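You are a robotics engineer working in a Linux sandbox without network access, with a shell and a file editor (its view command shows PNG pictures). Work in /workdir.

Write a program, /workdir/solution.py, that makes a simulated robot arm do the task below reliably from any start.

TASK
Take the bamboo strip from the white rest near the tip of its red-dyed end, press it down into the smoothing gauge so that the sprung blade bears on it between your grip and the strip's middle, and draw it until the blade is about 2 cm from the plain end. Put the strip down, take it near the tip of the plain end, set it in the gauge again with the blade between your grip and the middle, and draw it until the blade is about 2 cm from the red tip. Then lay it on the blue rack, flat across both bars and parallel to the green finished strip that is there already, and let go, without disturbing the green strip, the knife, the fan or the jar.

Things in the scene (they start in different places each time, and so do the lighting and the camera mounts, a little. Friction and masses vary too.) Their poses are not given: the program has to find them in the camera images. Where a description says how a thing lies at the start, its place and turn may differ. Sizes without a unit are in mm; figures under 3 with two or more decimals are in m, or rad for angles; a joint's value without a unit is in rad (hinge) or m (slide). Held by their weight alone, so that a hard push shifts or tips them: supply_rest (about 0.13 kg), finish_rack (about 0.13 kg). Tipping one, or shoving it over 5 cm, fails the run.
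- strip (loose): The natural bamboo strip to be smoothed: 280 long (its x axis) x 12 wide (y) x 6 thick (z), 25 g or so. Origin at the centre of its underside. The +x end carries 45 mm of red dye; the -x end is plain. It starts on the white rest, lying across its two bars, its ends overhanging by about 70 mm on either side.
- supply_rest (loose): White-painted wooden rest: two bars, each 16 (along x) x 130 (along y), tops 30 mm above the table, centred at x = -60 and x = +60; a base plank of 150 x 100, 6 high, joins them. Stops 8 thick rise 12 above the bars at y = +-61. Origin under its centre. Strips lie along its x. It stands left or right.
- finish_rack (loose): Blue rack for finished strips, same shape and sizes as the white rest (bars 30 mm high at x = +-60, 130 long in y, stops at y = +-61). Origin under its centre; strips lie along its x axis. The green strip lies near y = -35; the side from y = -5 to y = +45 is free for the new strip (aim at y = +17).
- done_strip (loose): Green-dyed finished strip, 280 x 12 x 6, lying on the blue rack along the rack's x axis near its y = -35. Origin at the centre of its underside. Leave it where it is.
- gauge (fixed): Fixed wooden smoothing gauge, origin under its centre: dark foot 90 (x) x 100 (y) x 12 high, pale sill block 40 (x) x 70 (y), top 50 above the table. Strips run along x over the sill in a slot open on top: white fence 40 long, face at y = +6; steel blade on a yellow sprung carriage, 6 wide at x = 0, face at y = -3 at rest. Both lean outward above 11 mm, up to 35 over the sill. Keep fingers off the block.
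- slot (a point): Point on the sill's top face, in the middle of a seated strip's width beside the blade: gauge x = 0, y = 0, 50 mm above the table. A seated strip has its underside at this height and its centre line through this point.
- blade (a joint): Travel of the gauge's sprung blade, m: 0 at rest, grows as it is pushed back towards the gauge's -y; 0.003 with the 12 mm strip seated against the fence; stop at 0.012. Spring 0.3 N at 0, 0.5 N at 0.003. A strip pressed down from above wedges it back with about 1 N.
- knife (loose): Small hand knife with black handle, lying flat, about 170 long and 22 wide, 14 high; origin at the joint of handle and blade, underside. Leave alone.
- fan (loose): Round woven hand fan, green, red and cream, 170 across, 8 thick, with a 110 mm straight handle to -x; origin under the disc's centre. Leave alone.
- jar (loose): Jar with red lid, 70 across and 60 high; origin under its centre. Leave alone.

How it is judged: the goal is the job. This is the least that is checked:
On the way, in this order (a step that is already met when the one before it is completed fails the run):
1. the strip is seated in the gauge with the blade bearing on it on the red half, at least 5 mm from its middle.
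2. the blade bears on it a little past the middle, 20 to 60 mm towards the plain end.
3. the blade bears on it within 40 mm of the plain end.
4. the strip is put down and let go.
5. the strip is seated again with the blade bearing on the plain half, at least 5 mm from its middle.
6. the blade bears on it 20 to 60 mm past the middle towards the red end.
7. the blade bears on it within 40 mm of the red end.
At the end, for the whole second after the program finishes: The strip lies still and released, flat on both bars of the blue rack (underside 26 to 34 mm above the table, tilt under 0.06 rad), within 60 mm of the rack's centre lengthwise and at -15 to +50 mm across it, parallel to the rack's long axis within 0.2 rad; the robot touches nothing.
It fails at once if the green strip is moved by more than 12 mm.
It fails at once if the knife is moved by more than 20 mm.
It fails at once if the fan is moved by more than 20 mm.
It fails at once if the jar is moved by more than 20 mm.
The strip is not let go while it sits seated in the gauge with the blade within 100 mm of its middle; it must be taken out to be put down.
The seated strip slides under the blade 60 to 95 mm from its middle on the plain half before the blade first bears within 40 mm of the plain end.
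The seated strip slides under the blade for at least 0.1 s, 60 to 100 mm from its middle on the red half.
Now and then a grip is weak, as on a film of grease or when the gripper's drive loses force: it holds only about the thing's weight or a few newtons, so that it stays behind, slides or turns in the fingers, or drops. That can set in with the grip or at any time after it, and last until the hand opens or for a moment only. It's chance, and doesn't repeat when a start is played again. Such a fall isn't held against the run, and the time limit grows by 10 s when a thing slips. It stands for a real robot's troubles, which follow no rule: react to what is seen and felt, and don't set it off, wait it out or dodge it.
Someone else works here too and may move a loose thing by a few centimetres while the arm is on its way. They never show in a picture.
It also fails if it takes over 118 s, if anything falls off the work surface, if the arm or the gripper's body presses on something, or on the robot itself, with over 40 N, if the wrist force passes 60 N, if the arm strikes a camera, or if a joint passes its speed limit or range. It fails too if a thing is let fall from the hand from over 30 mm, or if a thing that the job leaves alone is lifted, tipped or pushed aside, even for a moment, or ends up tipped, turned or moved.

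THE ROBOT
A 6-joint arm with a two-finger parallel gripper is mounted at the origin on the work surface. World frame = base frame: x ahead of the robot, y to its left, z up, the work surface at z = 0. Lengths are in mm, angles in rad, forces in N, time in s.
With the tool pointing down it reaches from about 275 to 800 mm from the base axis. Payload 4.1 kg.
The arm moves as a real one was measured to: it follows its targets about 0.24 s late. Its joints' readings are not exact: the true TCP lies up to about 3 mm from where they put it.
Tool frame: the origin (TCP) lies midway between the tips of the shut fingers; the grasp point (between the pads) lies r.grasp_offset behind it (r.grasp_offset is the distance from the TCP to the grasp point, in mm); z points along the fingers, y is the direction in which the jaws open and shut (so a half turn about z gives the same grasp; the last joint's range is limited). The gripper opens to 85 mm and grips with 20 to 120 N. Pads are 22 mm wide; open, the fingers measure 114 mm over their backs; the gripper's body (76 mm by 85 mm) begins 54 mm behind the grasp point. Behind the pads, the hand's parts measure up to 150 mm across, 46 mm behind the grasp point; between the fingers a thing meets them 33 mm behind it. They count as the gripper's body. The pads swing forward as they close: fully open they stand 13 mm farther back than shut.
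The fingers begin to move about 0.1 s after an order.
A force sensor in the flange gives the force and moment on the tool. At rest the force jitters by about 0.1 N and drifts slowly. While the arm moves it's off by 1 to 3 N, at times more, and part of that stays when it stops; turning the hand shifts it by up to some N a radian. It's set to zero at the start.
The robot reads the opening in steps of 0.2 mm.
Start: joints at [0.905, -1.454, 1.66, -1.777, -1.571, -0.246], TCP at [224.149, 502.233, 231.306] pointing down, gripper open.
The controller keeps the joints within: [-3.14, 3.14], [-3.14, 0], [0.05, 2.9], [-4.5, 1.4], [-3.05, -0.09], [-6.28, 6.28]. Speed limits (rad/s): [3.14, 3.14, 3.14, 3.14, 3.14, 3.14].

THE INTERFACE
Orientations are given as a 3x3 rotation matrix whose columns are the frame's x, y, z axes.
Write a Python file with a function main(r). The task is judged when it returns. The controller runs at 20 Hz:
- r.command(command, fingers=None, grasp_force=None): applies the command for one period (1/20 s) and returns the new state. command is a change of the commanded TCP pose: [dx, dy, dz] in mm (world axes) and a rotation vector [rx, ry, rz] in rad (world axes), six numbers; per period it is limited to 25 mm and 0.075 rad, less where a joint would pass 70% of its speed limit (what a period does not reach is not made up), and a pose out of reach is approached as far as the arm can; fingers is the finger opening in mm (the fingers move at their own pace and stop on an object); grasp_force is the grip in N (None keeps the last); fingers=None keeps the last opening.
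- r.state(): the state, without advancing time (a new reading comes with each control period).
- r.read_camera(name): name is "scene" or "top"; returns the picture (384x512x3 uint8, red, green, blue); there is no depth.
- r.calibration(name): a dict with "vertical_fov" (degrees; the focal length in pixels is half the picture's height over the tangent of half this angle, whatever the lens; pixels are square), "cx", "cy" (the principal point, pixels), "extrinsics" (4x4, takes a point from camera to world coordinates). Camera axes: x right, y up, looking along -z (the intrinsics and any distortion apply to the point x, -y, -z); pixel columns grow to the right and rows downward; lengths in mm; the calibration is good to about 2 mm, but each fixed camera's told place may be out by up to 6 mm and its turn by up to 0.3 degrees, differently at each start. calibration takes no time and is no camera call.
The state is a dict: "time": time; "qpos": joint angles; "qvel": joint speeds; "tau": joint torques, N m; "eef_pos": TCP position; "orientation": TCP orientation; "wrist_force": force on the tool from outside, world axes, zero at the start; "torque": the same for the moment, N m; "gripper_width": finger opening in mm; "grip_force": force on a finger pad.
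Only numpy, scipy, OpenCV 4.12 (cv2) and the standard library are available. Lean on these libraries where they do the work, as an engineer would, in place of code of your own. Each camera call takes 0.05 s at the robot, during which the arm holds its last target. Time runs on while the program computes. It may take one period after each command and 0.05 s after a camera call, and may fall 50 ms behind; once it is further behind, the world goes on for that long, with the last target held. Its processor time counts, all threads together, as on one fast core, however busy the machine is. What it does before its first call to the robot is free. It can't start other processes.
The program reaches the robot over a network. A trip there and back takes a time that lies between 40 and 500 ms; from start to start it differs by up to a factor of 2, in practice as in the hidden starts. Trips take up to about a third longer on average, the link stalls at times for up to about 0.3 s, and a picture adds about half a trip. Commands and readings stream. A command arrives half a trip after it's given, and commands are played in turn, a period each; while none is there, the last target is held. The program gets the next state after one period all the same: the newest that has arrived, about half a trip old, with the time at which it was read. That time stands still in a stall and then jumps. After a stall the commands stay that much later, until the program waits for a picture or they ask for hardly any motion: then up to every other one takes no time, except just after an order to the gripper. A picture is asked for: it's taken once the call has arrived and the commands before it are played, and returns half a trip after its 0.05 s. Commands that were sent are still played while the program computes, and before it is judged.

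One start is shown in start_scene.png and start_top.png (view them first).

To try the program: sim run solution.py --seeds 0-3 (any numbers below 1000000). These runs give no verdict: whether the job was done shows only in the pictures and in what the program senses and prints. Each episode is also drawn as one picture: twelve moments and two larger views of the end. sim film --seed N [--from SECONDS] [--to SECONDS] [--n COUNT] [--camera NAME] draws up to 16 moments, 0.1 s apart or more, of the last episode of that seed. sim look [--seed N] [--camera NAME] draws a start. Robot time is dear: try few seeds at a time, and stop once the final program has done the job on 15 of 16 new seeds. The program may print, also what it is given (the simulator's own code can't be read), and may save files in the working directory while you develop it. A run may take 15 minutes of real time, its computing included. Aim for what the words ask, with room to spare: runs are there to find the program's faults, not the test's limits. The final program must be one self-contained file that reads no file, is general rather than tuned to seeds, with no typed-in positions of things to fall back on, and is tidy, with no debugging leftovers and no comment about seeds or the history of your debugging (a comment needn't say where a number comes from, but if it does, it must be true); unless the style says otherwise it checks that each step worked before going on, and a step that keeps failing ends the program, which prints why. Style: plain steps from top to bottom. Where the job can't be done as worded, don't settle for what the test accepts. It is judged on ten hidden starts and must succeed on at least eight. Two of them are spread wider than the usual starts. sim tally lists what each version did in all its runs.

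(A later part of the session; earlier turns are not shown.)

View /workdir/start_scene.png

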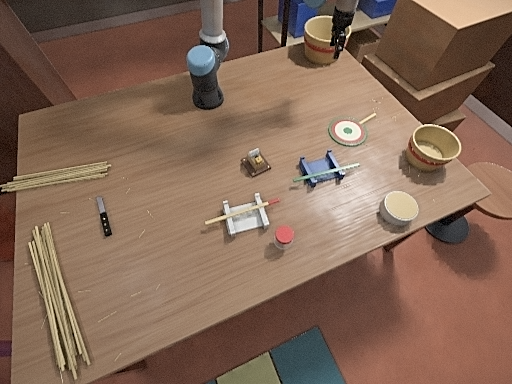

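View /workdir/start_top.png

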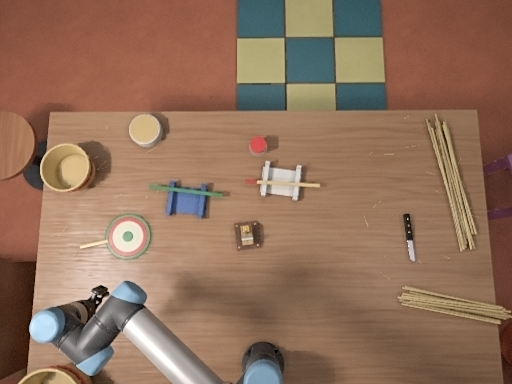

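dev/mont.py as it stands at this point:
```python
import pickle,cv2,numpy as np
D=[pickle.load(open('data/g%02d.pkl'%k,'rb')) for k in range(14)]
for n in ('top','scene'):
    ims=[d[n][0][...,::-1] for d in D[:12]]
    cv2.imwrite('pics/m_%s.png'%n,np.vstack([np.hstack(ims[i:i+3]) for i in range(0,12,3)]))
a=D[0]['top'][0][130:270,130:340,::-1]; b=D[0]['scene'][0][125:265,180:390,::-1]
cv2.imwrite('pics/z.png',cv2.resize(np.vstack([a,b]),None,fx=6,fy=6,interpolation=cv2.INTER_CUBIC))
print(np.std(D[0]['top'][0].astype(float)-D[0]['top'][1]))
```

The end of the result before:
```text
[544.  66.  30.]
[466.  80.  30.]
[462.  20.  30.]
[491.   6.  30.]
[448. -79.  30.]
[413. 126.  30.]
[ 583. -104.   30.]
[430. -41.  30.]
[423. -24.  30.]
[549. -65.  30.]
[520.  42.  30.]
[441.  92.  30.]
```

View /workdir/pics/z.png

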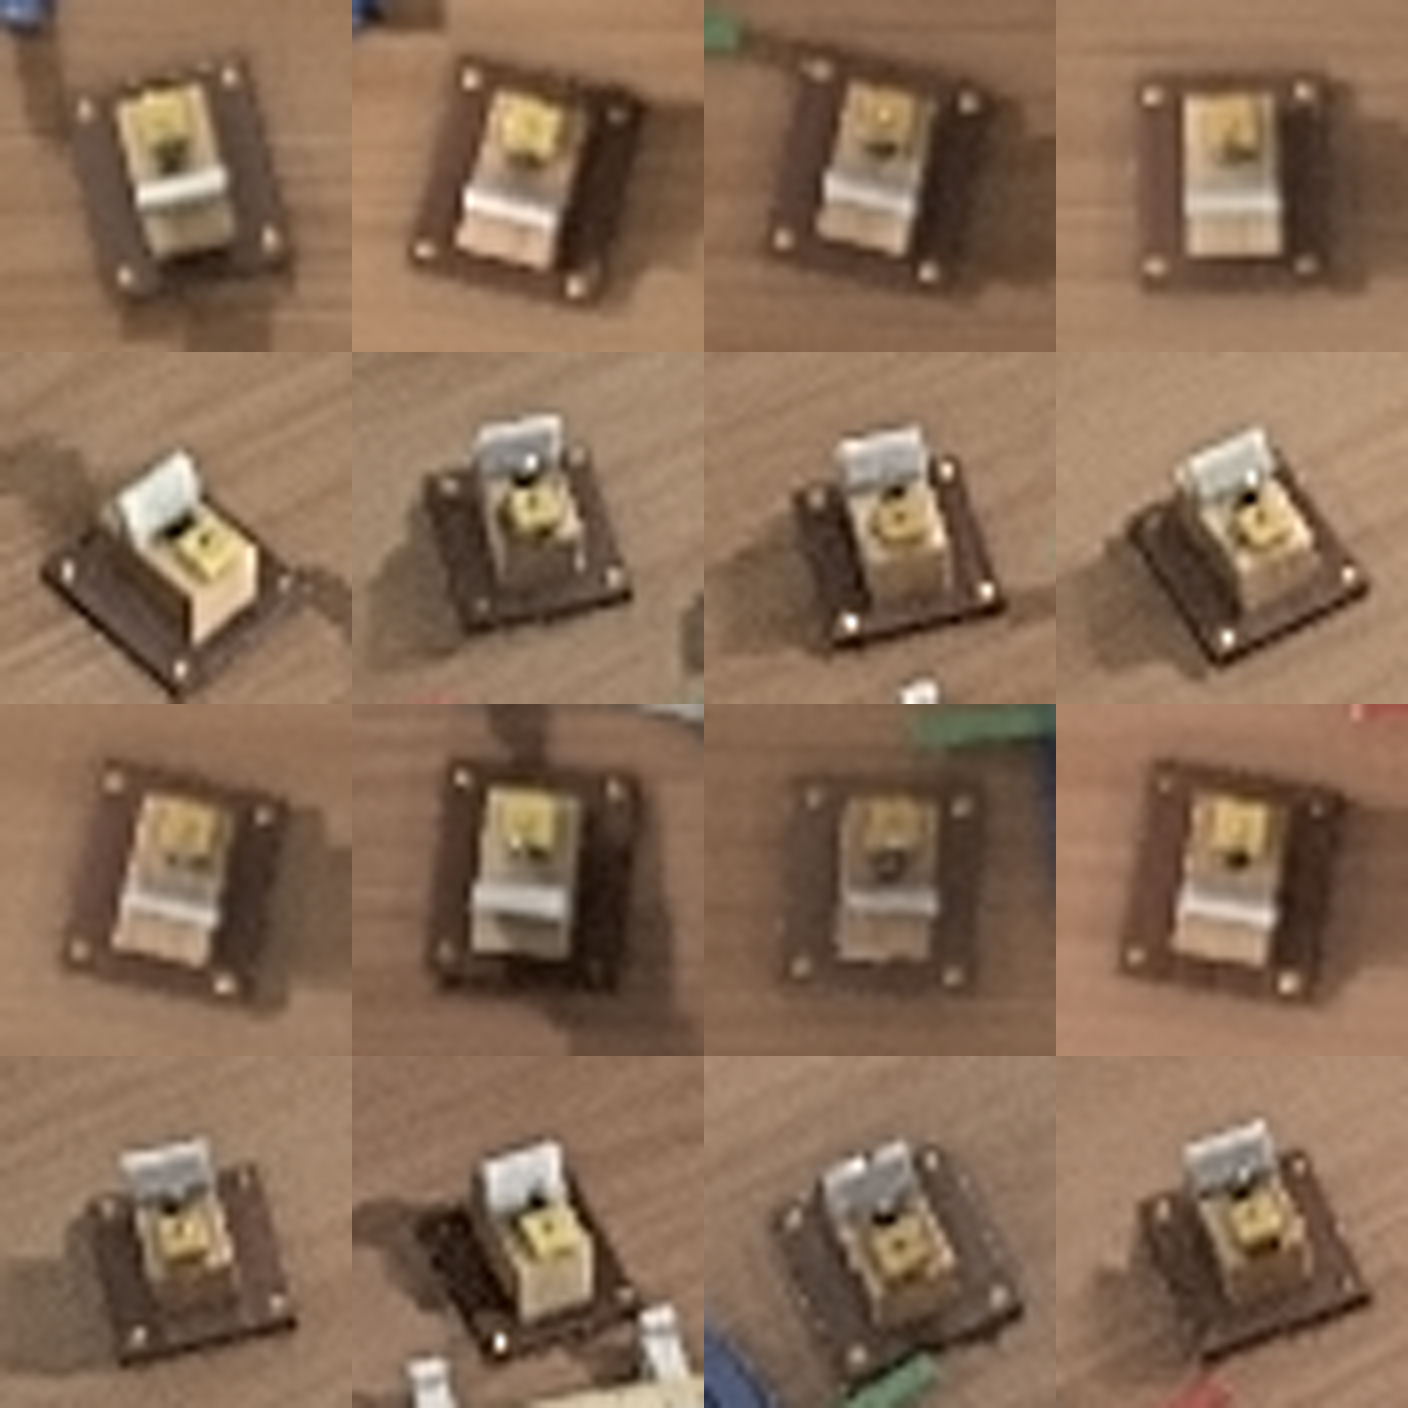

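```bash
cd /workdir; cat > dev/vis.py <<'E'
import cv2
import numpy as np
from scipy.spatial.transform import Rotation
cv2.setNumThreads(1)

def rot_z(a):
    c, s = np.cos(a), np.sin(a)
    return np.array([[c, -s, 0], [s, c, 0], [0, 0, 1.0]])

def to_world(pose, points):
    return np.asarray(points, float) @ rot_z(pose[2]).T + [pose[0], pose[1], 0]

class Camera:
    def __init__(self, cal):
        self.rot = np.array(cal["extrinsics"])[:3, :3]
        self.pos = np.array(cal["extrinsics"])[:3, 3]
        self.centre = np.array([cal["cx"], cal["cy"]])
        self.focal = 192 / np.tan(np.radians(cal["vertical_fov"]) / 2)
    def project(self, points):
        q = (points - self.pos) @ self.rot
        return self.centre + self.focal * q[..., :2] * [1, -1] / -q[..., 2:]
    def at_height(self, pixel, z):
        u, v = (np.asarray(pixel) - self.centre) / self.focal
        ray = self.rot @ [u, -v, -1]
        return self.pos + ray * (z - self.pos[2]) / ray[2]

def sample(img, uv):
    m = uv.reshape(-1, uv.shape[-2], 2).astype(np.float32)
    out = cv2.remap(img, m, None, cv2.INTER_LINEAR, borderMode=cv2.BORDER_REPLICATE)
    return out.reshape(uv.shape[:-1] + img.shape[2:])

def box(x, y, z, colour, lean=0):
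    return np.array([[a, b + lean * (c == z[1]), c] for c in z for b in y for a in x], float), colour

FACES = [(4, 5, 7, 6), (0, 1, 5, 4), (3, 2, 6, 7), (2, 0, 4, 6), (1, 3, 7, 5)]
WOOD=(160,120,90)
def rest_model(c):
    return ([box((-75, 75), (-50, 50), (0, 6), c)]
        + [box((x - 8, x + 8), (-65, 65), (6, 30), c) for x in (-60, 60)]
        + [box((x - 8, x + 8), (y - 4, y + 4), (30, 42), c) for x in (-60, 60) for y in (-61, 61)])
REST = rest_model((210,205,200))
RACK = rest_model((65,85,145))
GREEN = [box((-140,140),(-6,6),(30,36),(85,135,85))]
def gauge_model(sx=35,sy=40,lean=12,th=5,cy0=-32,cy1=-10,cw=11,ch=10):
  return ([box((-45, 45), (-50, 50), (0, 12), (85,58,48)), box((-20, 20), (-35, 35), (12, 50), (185,155,115))]
    + [box((x - 3, x + 3), (y - 3, y + 3), (12, 13.5), (190,155,110)) for x in (-sx, sx) for y in (-sy, sy)]
    + [box((-20, 20), (6, 6+th), (50, 61), (190,185,175)), box((-20, 20), (6, 6+th), (61, 85), (200,195,185), lean),
       box((-cw, cw), (cy0, cy1), (50, 50+ch), (200,165,70)),
       box((-3, 3), (-7, -3), (50, 61), (80,70,55)), box((-3, 3), (-7, -3), (61, 85), (110,100,80), -lean)])
GAUGE=gauge_model()
FINE = 5
def draw(cam, model, pose, corner, size):
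    """Label picture, FINE times finer than the camera's: 0 is background, then five faces per box."""
    labels = np.zeros((size[1] * FINE, size[0] * FINE), np.uint8)
    pts = to_world(pose, [b[0] for b in model])
    uv = np.round(((cam.project(pts) - corner + 0.5) * FINE - 0.5) * 16).astype(np.int32)
    quads = pts[:, FACES]
    normals = np.cross(quads[:, :, 1] - quads[:, :, 0], quads[:, :, 3] - quads[:, :, 0])
    facing = np.sum(normals * (cam.pos - quads[:, :, 0]), -1) > 0
    for i in np.lexsort((-np.linalg.norm(pts.mean(1) - cam.pos, axis=1), pts[:, 0, 2])):
        for j in np.flatnonzero(facing[i]):
            cv2.fillConvexPoly(labels, uv[i, FACES[j], :], int(1 + 5 * i + j), shift=4)
    return labels

def shrink(fine):
    return cv2.resize(fine, None, fx=1 / FINE, fy=1 / FINE, interpolation=cv2.INTER_AREA)

def soften(a): return cv2.GaussianBlur(a, (0, 0), 0.6)

def fit(cam, img, model, pose, rounds=6, dbg=None):
    pose = np.array(pose, float)
    uv = cam.project(to_world(pose, np.vstack([b[0] for b in model])))
    corner = np.floor(uv.min(0)).astype(int) - 7
    size = np.ceil(uv.max(0)).astype(int) + 8 - corner
    seen = soften(cv2.getRectSubPix(img, tuple(map(int,size)), tuple(corner + (size - 1) / 2)).astype(np.float32))
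    n=1+5*len(model)
    rows, cols = np.indices((size[1] * FINE, size[0] * FINE)) // FINE
    cell = (rows * size[0] + cols) * n
    def shares(p):
        lab = draw(cam, model, p, corner, size)
        a = np.bincount((cell + lab).ravel(), minlength=size.prod() * n).reshape(size[1], size[0], n)
        return a.astype(np.float32) / FINE**2
    weight = np.ones(size.prod(), np.float32)
    steps = np.array([1.5, 1.5, 0.03])
    for _ in range(rounds):
        a = cv2.GaussianBlur(shares(pose),(0,0),0.7)
        free = (a[..., :1] > 0.95).astype(np.float32)
        back = cv2.GaussianBlur(seen * free, (0, 0), 2) / (cv2.GaussianBlur(free, (0, 0), 2)[..., None] + 1e-6)
        A = a[..., 1:].reshape(-1, n - 1)
        rest = (seen - a[..., :1] * back).reshape(-1, 3)
        prior = np.repeat([b[1] for b in model], 5, 0)
        Aw = A * weight[:, None]
        colours = np.linalg.solve(Aw.T @ A + 0.02 * np.eye(n - 1), Aw.T @ rest + 0.02 * prior)
        err = rest - A @ colours
        e2=np.sum(err**2, 1)
        weight = (1 / (1 + e2 / 25**2)).astype(np.float32)
        lut = np.zeros((256, 1, 4), np.float32); lut[0, 0, 3] = 1; lut[1:n, 0, :3] = colours
        def paint(p):
            m = cv2.GaussianBlur(shrink(np.take(lut[:,0], draw(cam, model, p, corner, size), 0)),(0,0),0.7)
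            return (m[..., :3] + m[..., 3:] * back).ravel()
        J = np.stack([(paint(pose + d) - paint(pose - d)) / 2 for d in np.diag(steps)], 1)
        w = np.sqrt(np.repeat(weight, 3))
        move = np.linalg.lstsq(J * w[:, None], err.ravel() * w, rcond=None)[0]
        pose += steps * np.clip(1.3*move, -2, 2)
        if np.abs(move).max() < 0.05: break
    if dbg is not None: dbg+= [seen, paint(pose).reshape(seen.shape)]
    return pose, np.log1p(e2/25**2).sum()

CELL=4
AREA_X, AREA_Y = np.arange(200,900,CELL), np.arange(-600,600,CELL)
def plan_view(cam,img,z):
    g=np.stack(np.meshgrid(AREA_X,AREA_Y,[z],indexing='ij'),-1)[:,:,0]
    return sample(img,cam.project(g))

def tones(rgb):
    l=np.log(rgb.astype(np.float32)+10)
    return np.stack([l[...,1], 3*(l[...,0]-l[...,1]), 3*(l[...,1]-l[...,2])],-1)

def search(cam,img,model,z,half):
    view=tones(plan_view(cam,img,z))
    n=half//CELL
    t=np.full((8*n+4,8*n+4,3),WOOD,np.uint8)
    for pts,c in sorted(model,key=lambda b:b[0][-1,2]):
        q=np.vstack([pts])[:,[1,0]]/CELL*4+4*n+1.5
        cv2.fillConvexPoly(t,cv2.convexHull(np.round(q).astype(np.int32)),c)
    t=cv2.resize(t,(2*n+1,)*2,interpolation=cv2.INTER_AREA)
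    best=[]
    for yaw in np.arange(0,2*np.pi,np.pi/12):
        tt=tones(cv2.warpAffine(t,cv2.getRotationMatrix2D((n,n),np.degrees(yaw),1),t.shape[:2],borderValue=WOOD))
        _,s,_,(j,i)=cv2.minMaxLoc(cv2.matchTemplate(view,tt,cv2.TM_CCOEFF_NORMED))
        best.append((s,AREA_X[i+n],AREA_Y[j+n],yaw))
    best.sort(reverse=True)
    return best
E
cat > dev/t1.py <<'E'
import sys;sys.path.insert(0,'dev')
from vis import *
import pickle,time
np.set_printoptions(precision=3,suppress=True,linewidth=200)
D=[pickle.load(open('data/g%02d.pkl'%k,'rb')) for k in range(14)]
out=[];res=[]
for k,d in enumerate(D):
    C={n:Camera(d[n+'_cal']) for n in('top','scene')}
    row=[];R={}
    for nm,m,z,h in(('gauge',GAUGE,30,64),('rest',REST,20,100),('rack',RACK,20,100)):
        t=time.time();b=search(C['top'],d['top'][0],m,z,h);t1=time.time()
        dbg=[]
        p,e=fit(C['top'],d['top'][0],m,b[0][1:],10,dbg);t2=time.time()
        q,e2=fit(C['scene'],d['scene'][0],m,p,12,dbg)
        R[nm]=(p,q)
        print(k,nm,np.array(b[0]),round(b[1][0],2),p,q-p,'%.2f %.2f'%(t1-t,t2-t1))
        row+=[cv2.resize(x,(160,160),interpolation=cv2.INTER_CUBIC) for x in dbg]
    out.append(np.hstack(row));res.append(R)
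pickle.dump(res,open('dev/poses.pkl','wb'))
cv2.imwrite('pics/z.png',np.vstack(out[:8])[...,::-1].clip(0,255).astype(np.uint8))
E
OMP_NUM_THREADS=1 python3 dev/t1.py
```

View /workdir/pics/z.png

```text
0 gauge [  0.626 548.     68.      1.833] 0.55 [547.803  66.73    1.796] [  6.439 -10.426  -0.003] 0.32 0.06
0 rest [   0.853  596.    -280.       1.309] 0.85 [ 597.206 -280.763    1.428] [  5.142 -10.075   0.011] 0.43 0.04
0 rack [  0.879 676.    200.      1.571] 0.87 [675.195 198.02    1.576] [11.678  2.617 -0.015] 0.37 0.06
1 gauge [  0.656 468.     84.      1.309] 0.57 [466.899  83.804   1.352] [-2.762 -2.945  0.016] 0.32 0.03
1 rest [   0.864  580.    -132.       4.712] 0.86 [ 581.621 -132.33     4.752] [-7.907 -2.912  0.   ] 0.28 0.04
1 rack [  0.846 608.    216.      1.309] 0.84 [606.623 215.499   1.38 ] [-6.68   1.515  0.005] 0.27 0.05
2 gauge [  0.694 468.     24.      1.309] 0.61 [467.872  23.936   1.371] [-6.296  1.575 -0.006] 0.25 0.03
2 rest [  0.858 632.    -72.      1.571] 0.85 [632.194 -73.748   1.528] [-7.024  0.039  0.009] 0.24 0.03
2 rack [  0.82  508.    228.      1.309] 0.82 [509.153 226.451   1.44 ] [-6.899  2.956 -0.013] 0.24 0.06
3 gauge [  0.695 492.      8.      1.571] 0.64 [492.01    9.32    1.614] [1.83  1.645 0.01 ] 0.23 0.03
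3 rest [   0.843  672.    -256.       4.712] 0.84 [ 673.772 -256.926    4.617] [1.659 5.605 0.009] 0.27 0.04
3 rack [  0.852 576.    224.      1.571] 0.85 [577.107 222.719   1.582] [ 0.758  3.043 -0.011] 0.24 0.04
4 gauge [  0.707 452.    -76.      1.309] 0.64 [450.084 -76.772   1.358] [-1.646 -0.853 -0.016] 0.24 0.04
4 rest [   0.83   612.    -232.       1.309] 0.83 [ 611.925 -233.335    1.399] [ 2.979 -1.248  0.021] 0.25 0.04
4 rack [  0.848 664.     52.      1.571] 0.84 [664.619  51.507   1.583] [ 1.365  3.493 -0.022] 0.25 0.03
5 gauge [  0.594 416.    128.      1.309] 0.59 [417.414 126.974   1.454] [-0.905 -3.284  0.001] 0.25 0.05
5 rest [  0.803 548.     84.      1.309] 0.8 [546.875  80.624   1.337] [ 1.258 -3.314  0.007] 0.25 0.07
5 rack [   0.847  588.    -212.       1.571] 0.85 [ 589.382 -209.606    1.47 ] [ 4.856 -5.082  0.002] 0.25 0.06
6 gauge [   0.612  584.    -104.       1.571] 0.56 [ 584.613 -105.29     1.521] [ 2.46   2.601 -0.025] 0.23 0.02
6 rest [  0.834 564.    240.      1.571] 0.83 [565.081 237.567   1.623] [ 4.446  4.045 -0.005] 0.26 0.05
6 rack [   0.832  636.    -256.       1.571] 0.83 [ 637.439 -255.492    1.69 ] [4.503 1.34  0.015] 0.24 0.07
7 gauge [  0.662 432.    -40.      1.309] 0.63 [432.125 -38.254   1.426] [-2.566  3.552  0.007] 0.21 0.04
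7 rest [   0.824  540.    -224.       1.571] 0.82 [ 538.922 -227.347    1.672] [-2.422  2.059 -0.01 ] 0.25 0.05
7 rack [  0.832 600.    264.      1.571] 0.83 [601.922 263.918   1.516] [-1.102  5.742 -0.033] 0.25 0.05
8 gauge [  0.662 424.    -24.      1.833] 0.63 [424.96  -23.012   1.712] [10.017  0.851 -0.007] 0.23 0.04
8 rest [  0.812 536.    136.      1.571] 0.81 [534.218 132.605   1.511] [ 1.608 -1.178  0.001] 0.24 0.06
8 rack [   0.842  704.    -116.       1.571] 0.84 [ 704.476 -112.114    1.48 ] [ 5.066 -3.507 -0.   ] 0.26 0.05
9 gauge [  0.541 556.    -68.      1.833] 0.52 [555.014 -66.859   1.714] [-5.685  1.289 -0.014] 0.24 0.05
9 rest [  0.807 560.    160.      4.974] 0.8 [560.99  158.406   4.888] [-9.202  1.224 -0.01 ] 0.25 0.05
9 rack [   0.856  660.    -268.       1.309] 0.85 [ 662.378 -268.342    1.399] [-5.75  -0.251  0.009] 0.22 0.10
10 gauge [  0.665 524.     48.      1.309] 0.6 [524.029  47.201   1.402] [ 3.421  2.888 -0.013] 0.37 0.04
10 rest [  0.806 640.    -68.      1.571] 0.81 [641.704 -67.951   1.682] [0.307 0.024 0.001] 0.37 0.08
10 rack [  0.851 664.    176.      1.571] 0.85 [664.995 172.116   1.511] [ 5.405  5.61  -0.002] 0.39 0.05
11 gauge [  0.676 440.     96.      1.309] 0.57 [440.014  96.814   1.337] [ 4.372 -3.905  0.005] 0.21 0.03
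11 rest [  0.815 516.    284.      1.571] 0.81 [515.948 281.758   1.55 ] [ 3.981 -3.948 -0.005] 0.24 0.04
11 rack [   0.873  580.    -280.       1.571] 0.87 [ 582.798 -279.701    1.565] [ 4.114 -2.811  0.006] 0.26 0.05
12 gauge [  0.666 452.    104.      1.309] 0.61 [449.535 103.206   1.403] [ 5.616 -7.26  -0.004] 0.21 0.04
12 rest [   0.834  540.    -124.       1.309] 0.83 [ 539.76  -124.85     1.413] [ 0.552 -4.842  0.007] 0.26 0.05
12 rack [  0.868 652.    172.      1.571] 0.86 [652.399 170.064   1.592] [ 8.556 -7.091 -0.021] 0.24 0.05
13 gauge [  0.663 440.    148.      1.309] 0.65 [439.367 149.087   1.444] [-3.822 -4.146 -0.008] 0.22 0.05
13 rest [  0.854 528.    -36.      4.712] 0.85 [529.598 -36.58    4.745] [-4.014 -4.798 -0.008] 0.32 0.07
13 rack [  0.835 584.    248.      1.833] 0.83 [586.512 244.033   1.713] [-3.406 -2.254 -0.031] 0.24 0.07
```

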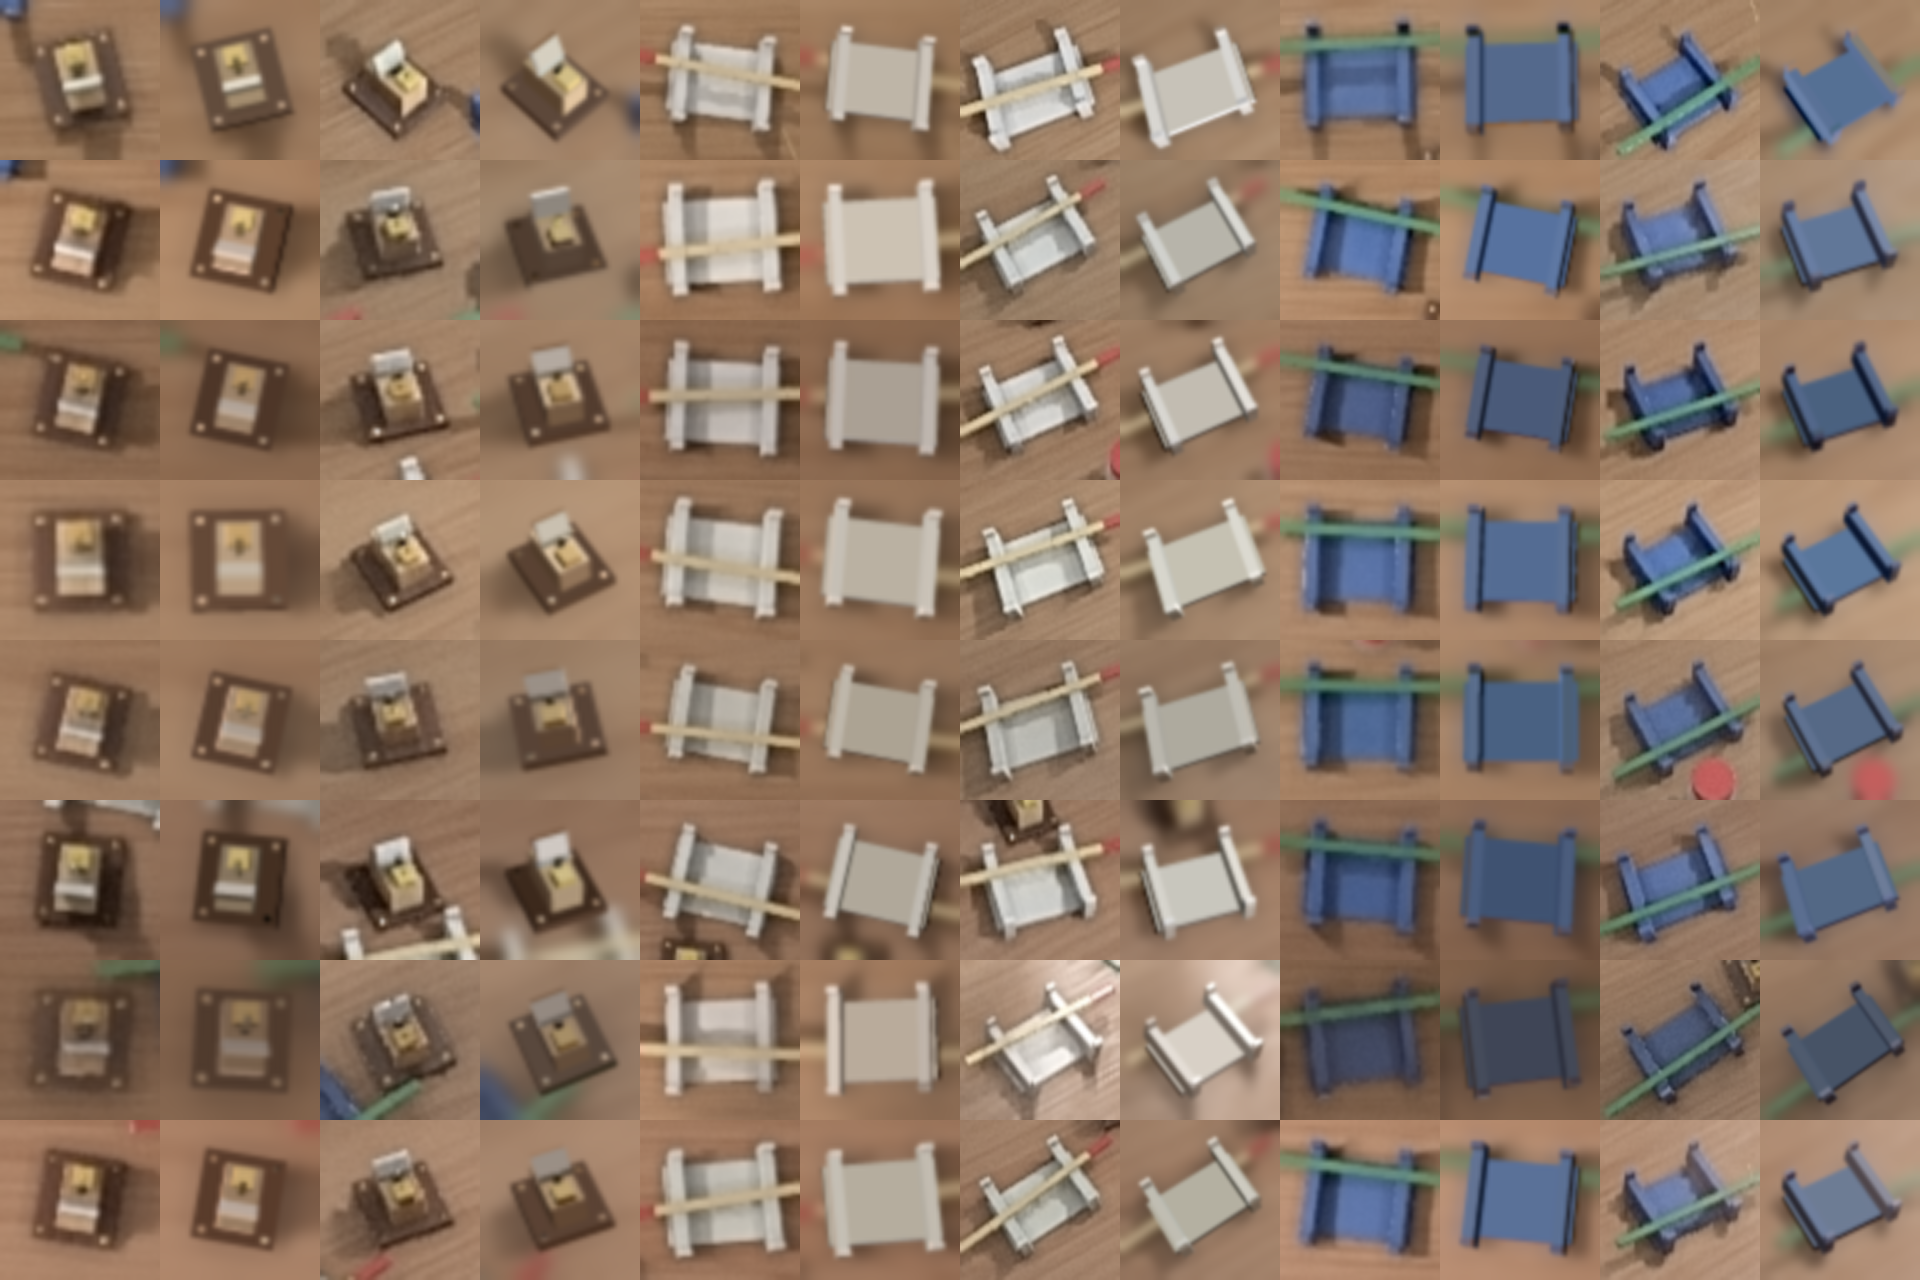

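```bash
cd /workdir; cat > dev/t2.py <<'E'
import sys;sys.path.insert(0,'dev')
from vis import *
import pickle,time
np.set_printoptions(precision=2,suppress=True,linewidth=200)
D=[pickle.load(open('data/g%02d.pkl'%k,'rb')) for k in range(14)]
out=[]
for k in (0,1,2,3,7,10):
  d=D[k]
  for n in ('top','scene'):
    c=Camera(d[n+'_cal'])
    xs=np.arange(880,1000,.5); L=[]
    for y0 in np.arange(-700,701,100):
        g=np.stack(np.meshgrid(np.arange(y0-30,y0+30,2.),xs,[0],indexing='ij'),-1)[:,:,0][...,[1,0,2]]
        p=sample(d[n][0].astype(np.float32),c.project(g)).mean(0)
        gr=np.linalg.norm(p[8:]-p[:-8],axis=1); L.append(xs[4+gr.argmax()])
    print(k,n,np.array(L))
  g=np.stack(np.meshgrid(np.arange(1100,-200,-2.5),np.arange(1000,-1000,-2.5),[0],indexing='ij'),-1)[:,:,0]
  if k<2: out.append(np.hstack([sample(d[n][0],Camera(d[n+'_cal']).project(g)) for n in('top','scene')]))
cv2.imwrite('pics/z.png',np.vstack(out)[...,::-1])
E
python3 dev/t2.py
```

View /workdir/pics/z.png

```text
0 top [895.  934.5 941.  943.  941.  942.5 940.5 943.  907.5 889.5 933.  943.5 932.5 944.  942.5]
0 scene [967.  883.  956.  956.  955.5 955.5 956.  955.5 955.5 956.  956.  956.  956.5 956.5 956. ]
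1 top [945.5 950.  951.  951.5 948.5 953.  949.5 950.5 951.  951.5 952.  936.5 941.  942.  955. ]
1 scene [885.  942.5 942.  943.  943.  943.  944.  944.  944.  949.  944.  965.  946.  947.  947. ]
2 top [930.5 953.5 955.5 957.  955.5 957.  955.  957.  955.  919.  954.5 934.5 950.  955.5 957. ]
2 scene [889.5 947.5 948.  947.5 946.  948.  948.5 948.  947.5 952.5 947.  948.5 948.  948.5 949. ]
3 top [902.5 949.5 950.5 949.5 947.  949.  951.  949.  947.  948.5 946.5 927.5 946.5 948.  946. ]
3 scene [892.5 950.  950.  949.5 949.  949.  949.5 949.  948.5 948.  947.5 948.  948.  948.5 949. ]
7 top [948.5 949.5 950.5 949.  946.5 948.  948.5 947.  948.  946.  946.5 931.5 946.  943.5 945. ]
7 scene [986.  882.  944.  944.5 944.5 945.  945.5 946.  945.5 945.  945.  963.  947.  947.5 948. ]
10 top [942.  943.5 945.  946.  944.  945.5 946.  947.5 945.5 946.5 948.  932.5 938.  948.5 949.5]
10 scene [882.  949.5 950.5 951.  951.  951.  951.5 951.5 951.  950.5 950.5 952.  952.5 954.  978.5]
```

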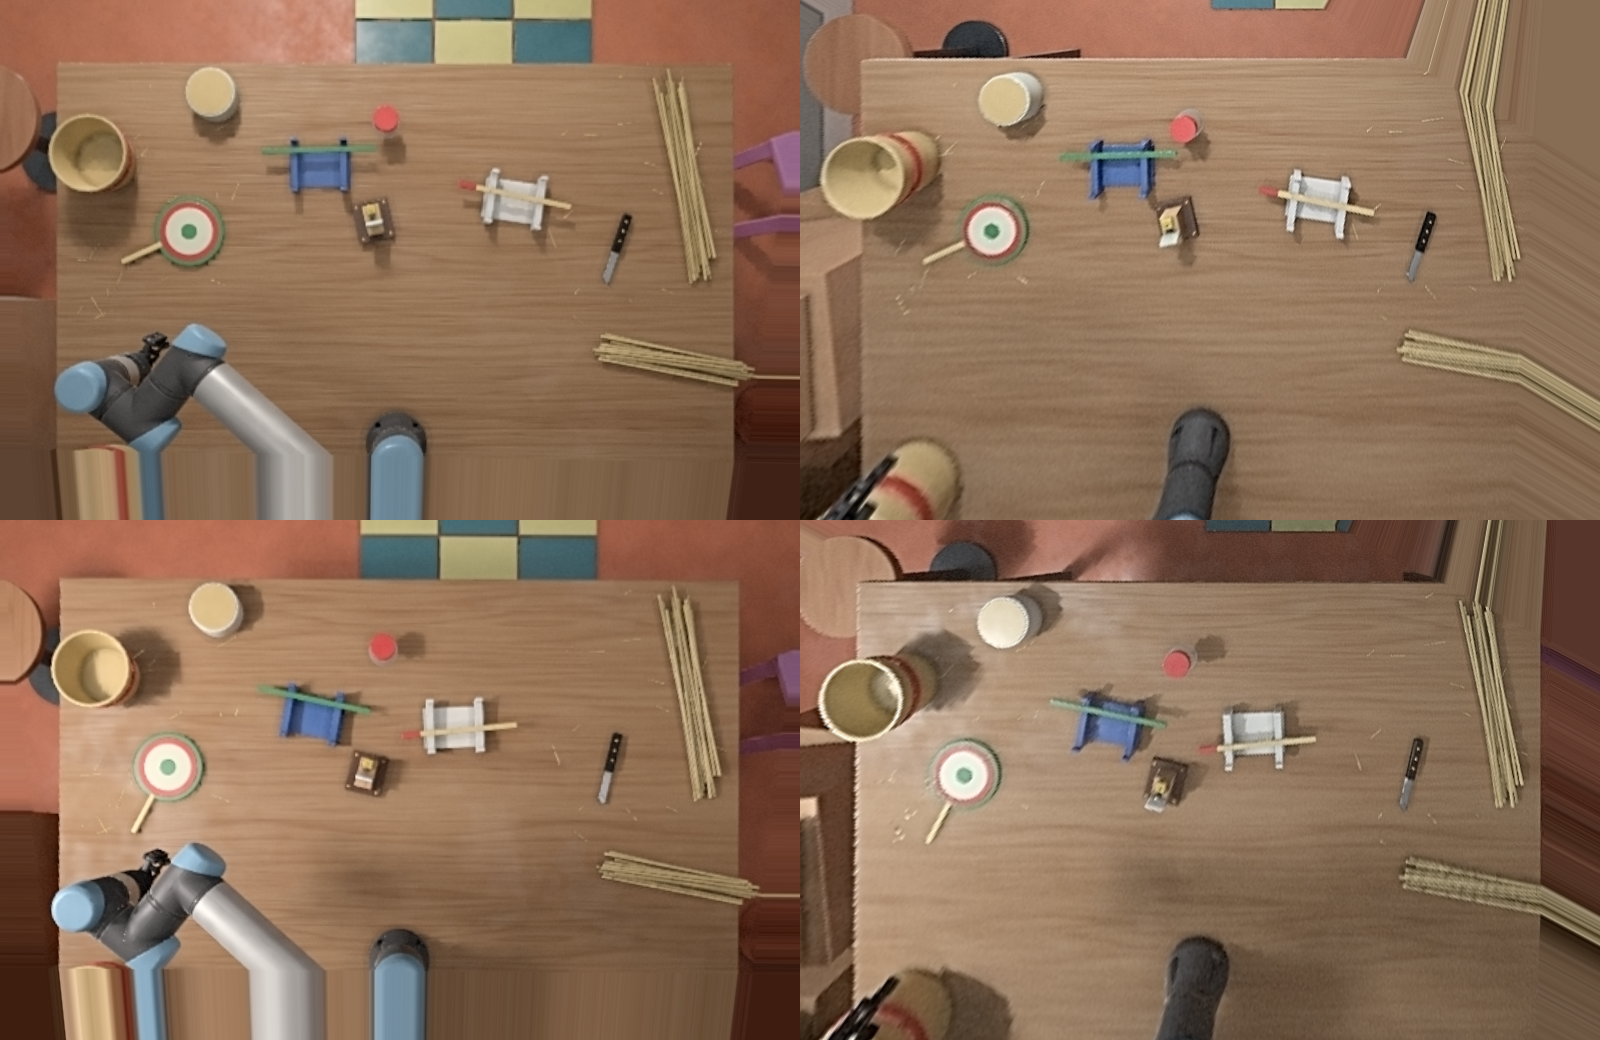

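```bash
cd /workdir; cat > dev/t3.py <<'E'
import sys;sys.path.insert(0,'dev')
from vis import *
import pickle,time
from multiprocessing import Pool
np.set_printoptions(precision=3,suppress=True,linewidth=200)
D=[pickle.load(open('data/g%02d.pkl'%k,'rb')) for k in range(14)]
res=pickle.load(open('dev/poses.pkl','rb'))
def model(sx,sy,lean,th,cy0,cy1,cw,ch,bl,bt,ftop):
  return ([box((-45, 45), (-50, 50), (0, 12), (85,58,48)), box((-20, 20), (-35, 35), (12, 50), (185,155,115))]
    + [box((x - 3, x + 3), (y - 3, y + 3), (12, 13.5), (190,155,110)) for x in (-sx, sx) for y in (-sy, sy)]
    + [box((-20, 20), (6, 6+th), (50, 61), (190,185,175)), box((-20, 20), (6, 6+th), (61, ftop), (200,195,185), lean),
       box((-cw, cw), (cy0, cy1), (50, 50+ch), (200,165,70)),
       box((-3, 3), (-3-bt, -3), (50, 61), (80,70,55)), box((-3, 3), (-3-bt, -3), (61, 85), (110,100,80), -bl)])
def one(a):
    k,p=a;d=D[k];m=model(*p);o=[]
    for i,n in enumerate(('top','scene')):
        o.append(fit(Camera(d[n+'_cal']),d[n][0],m,res[k]['gauge'][i],8))
    return o
P=np.array([35,40,12,5,-32,-10,11,10,12,4,85.])
with Pool(4) as pool:
    def f(p):
        o=pool.map(one,[(k,p) for k in range(14)]);return sum(a[1]+b[1] for a,b in o),o
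    b,o=f(P)
    for st in(2,2,1,1):
        for i in range(len(P)):
            for s in(st,-st):
                ok=False
                while 1:
                    Q=P.copy();Q[i]+=s;e,oo=f(Q)
                    if e<b-1:b,P,o,ok=e,Q,oo,True
                    else:break
                if ok:break
        print(b,P)
for k,(a,c) in enumerate(o): print(a[0]-res[k]['gauge'][0],c[0]-a[0],res[k]['rest'][1]-res[k]['rest'][0])
E
OMP_NUM_THREADS=1 python3 dev/t3.py
```

```text
12515.86399347463 [ 35.  40.   6.   7. -32.  -8.  13.   8.  12.   8.  85.]
12461.299827476187 [ 35.  40.   6.   7. -32.  -8.  13.  10.   8.   8.  85.]
12453.321068655661 [ 35.  40.   6.   7. -33.  -8.  13.  10.   7.   8.  85.]
12435.513531112365 [ 35.  40.   6.   6. -33.  -9.  13.  10.   7.   8.  85.]
[0.435 0.037 0.001] [  6.212 -11.097   0.005] [  5.142 -10.075   0.011]
[-0.368 -0.032 -0.006] [-6.484 -2.98   0.01 ] [-7.907 -2.912  0.   ]
[-0.075 -0.036 -0.001] [-7.543  1.983  0.   ] [-7.024  0.039  0.009]
[0.465 0.034 0.013] [ 0.75   2.215 -0.001] [1.659 5.605 0.009]
[-0.088  0.014  0.001] [-1.981 -0.973 -0.017] [ 2.979 -1.248  0.021]
[0.282 0.092 0.011] [-1.289 -3.476 -0.   ] [ 1.258 -3.314  0.007]
[-0.18   0.011  0.002] [ 2.436  3.041 -0.024] [ 4.446  4.045 -0.005]
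[-0.01   0.033 -0.   ] [-2.867  3.774  0.005] [-2.422  2.059 -0.01 ]
[0.198 0.073 0.   ] [ 9.222  0.908 -0.005] [ 1.608 -1.178  0.001]
[-0.001  0.093 -0.   ] [-8.434  1.495 -0.01 ] [-9.202  1.224 -0.01 ]
[-0.096 -0.069 -0.001] [ 3.275  3.138 -0.005] [0.307 0.024 0.001]
[0.228 0.234 0.002] [ 3.629 -4.152  0.004] [ 3.981 -3.948 -0.005]
[ 0.07  -0.173  0.003] [ 5.345 -7.073 -0.001] [ 0.552 -4.842  0.007]
[0.212 0.08  0.006] [-5.32  -3.909 -0.007] [-4.014 -4.798 -0.008]
```

```bash
cd /workdir; python3 - <<'E'
s=open('dev/vis.py').read()
s=s.replace("lean=12,th=5,cy0=-32,cy1=-10,cw=11","lean=7,th=6,cy0=-33,cy1=-9,cw=13").replace("(-7, -3)","(-10, -3)")
s+='''

def hues(img):
    r, g, b = np.log(img.astype(np.float32) + 10).transpose(2, 0, 1)
    return np.dstack([2.5 * g - 1.5 * b, r - g])

ALONG = np.arange(-200, 201, 4.0)
def trace(cam, hue, ends, reach, green=False):
    """ends: plain tip, red tip (3D guess)"""
    mid, axis = ends.mean(0), (ends[1] - ends[0]) / 280
    side = np.cross(axis, cam.pos - mid); side /= np.linalg.norm(side)
    across = np.arange(-reach - 11, reach + 12.0)
    band = sample(hue, cam.project(mid + ALONG[:, None, None] * axis + across[:, None] * side))
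    band = cv2.blur(band, (5, 1))
    left, right = band[:, 11:-11] - band[:, :-22], band[:, 11:-11] - band[:, 22:]
    ridge = np.minimum(left, right)
    return band, ridge
'''
open('dev/vis.py','w').write(s)
E
cat > dev/t4.py <<'E'
import sys;sys.path.insert(0,'dev')
from vis import *
import pickle
D=[pickle.load(open('data/g%02d.pkl'%k,'rb')) for k in range(14)]
o=[]
for k in (0,5,6,10):
    row=[]
    for n in('top','scene'):
        h=hues(D[k][n][0])[110:280,140:400]
        row+=[(h[...,0]-np.median(h[...,0]))*200+100,(h[...,1]-np.median(h[...,1]))*150+100]
    o.append(np.hstack(row))
cv2.imwrite('pics/z.png',cv2.resize(np.vstack(o).clip(0,255).astype(np.uint8),None,fx=1.8,fy=1.8))
E
python3 dev/t4.py
```

View /workdir/pics/z.png

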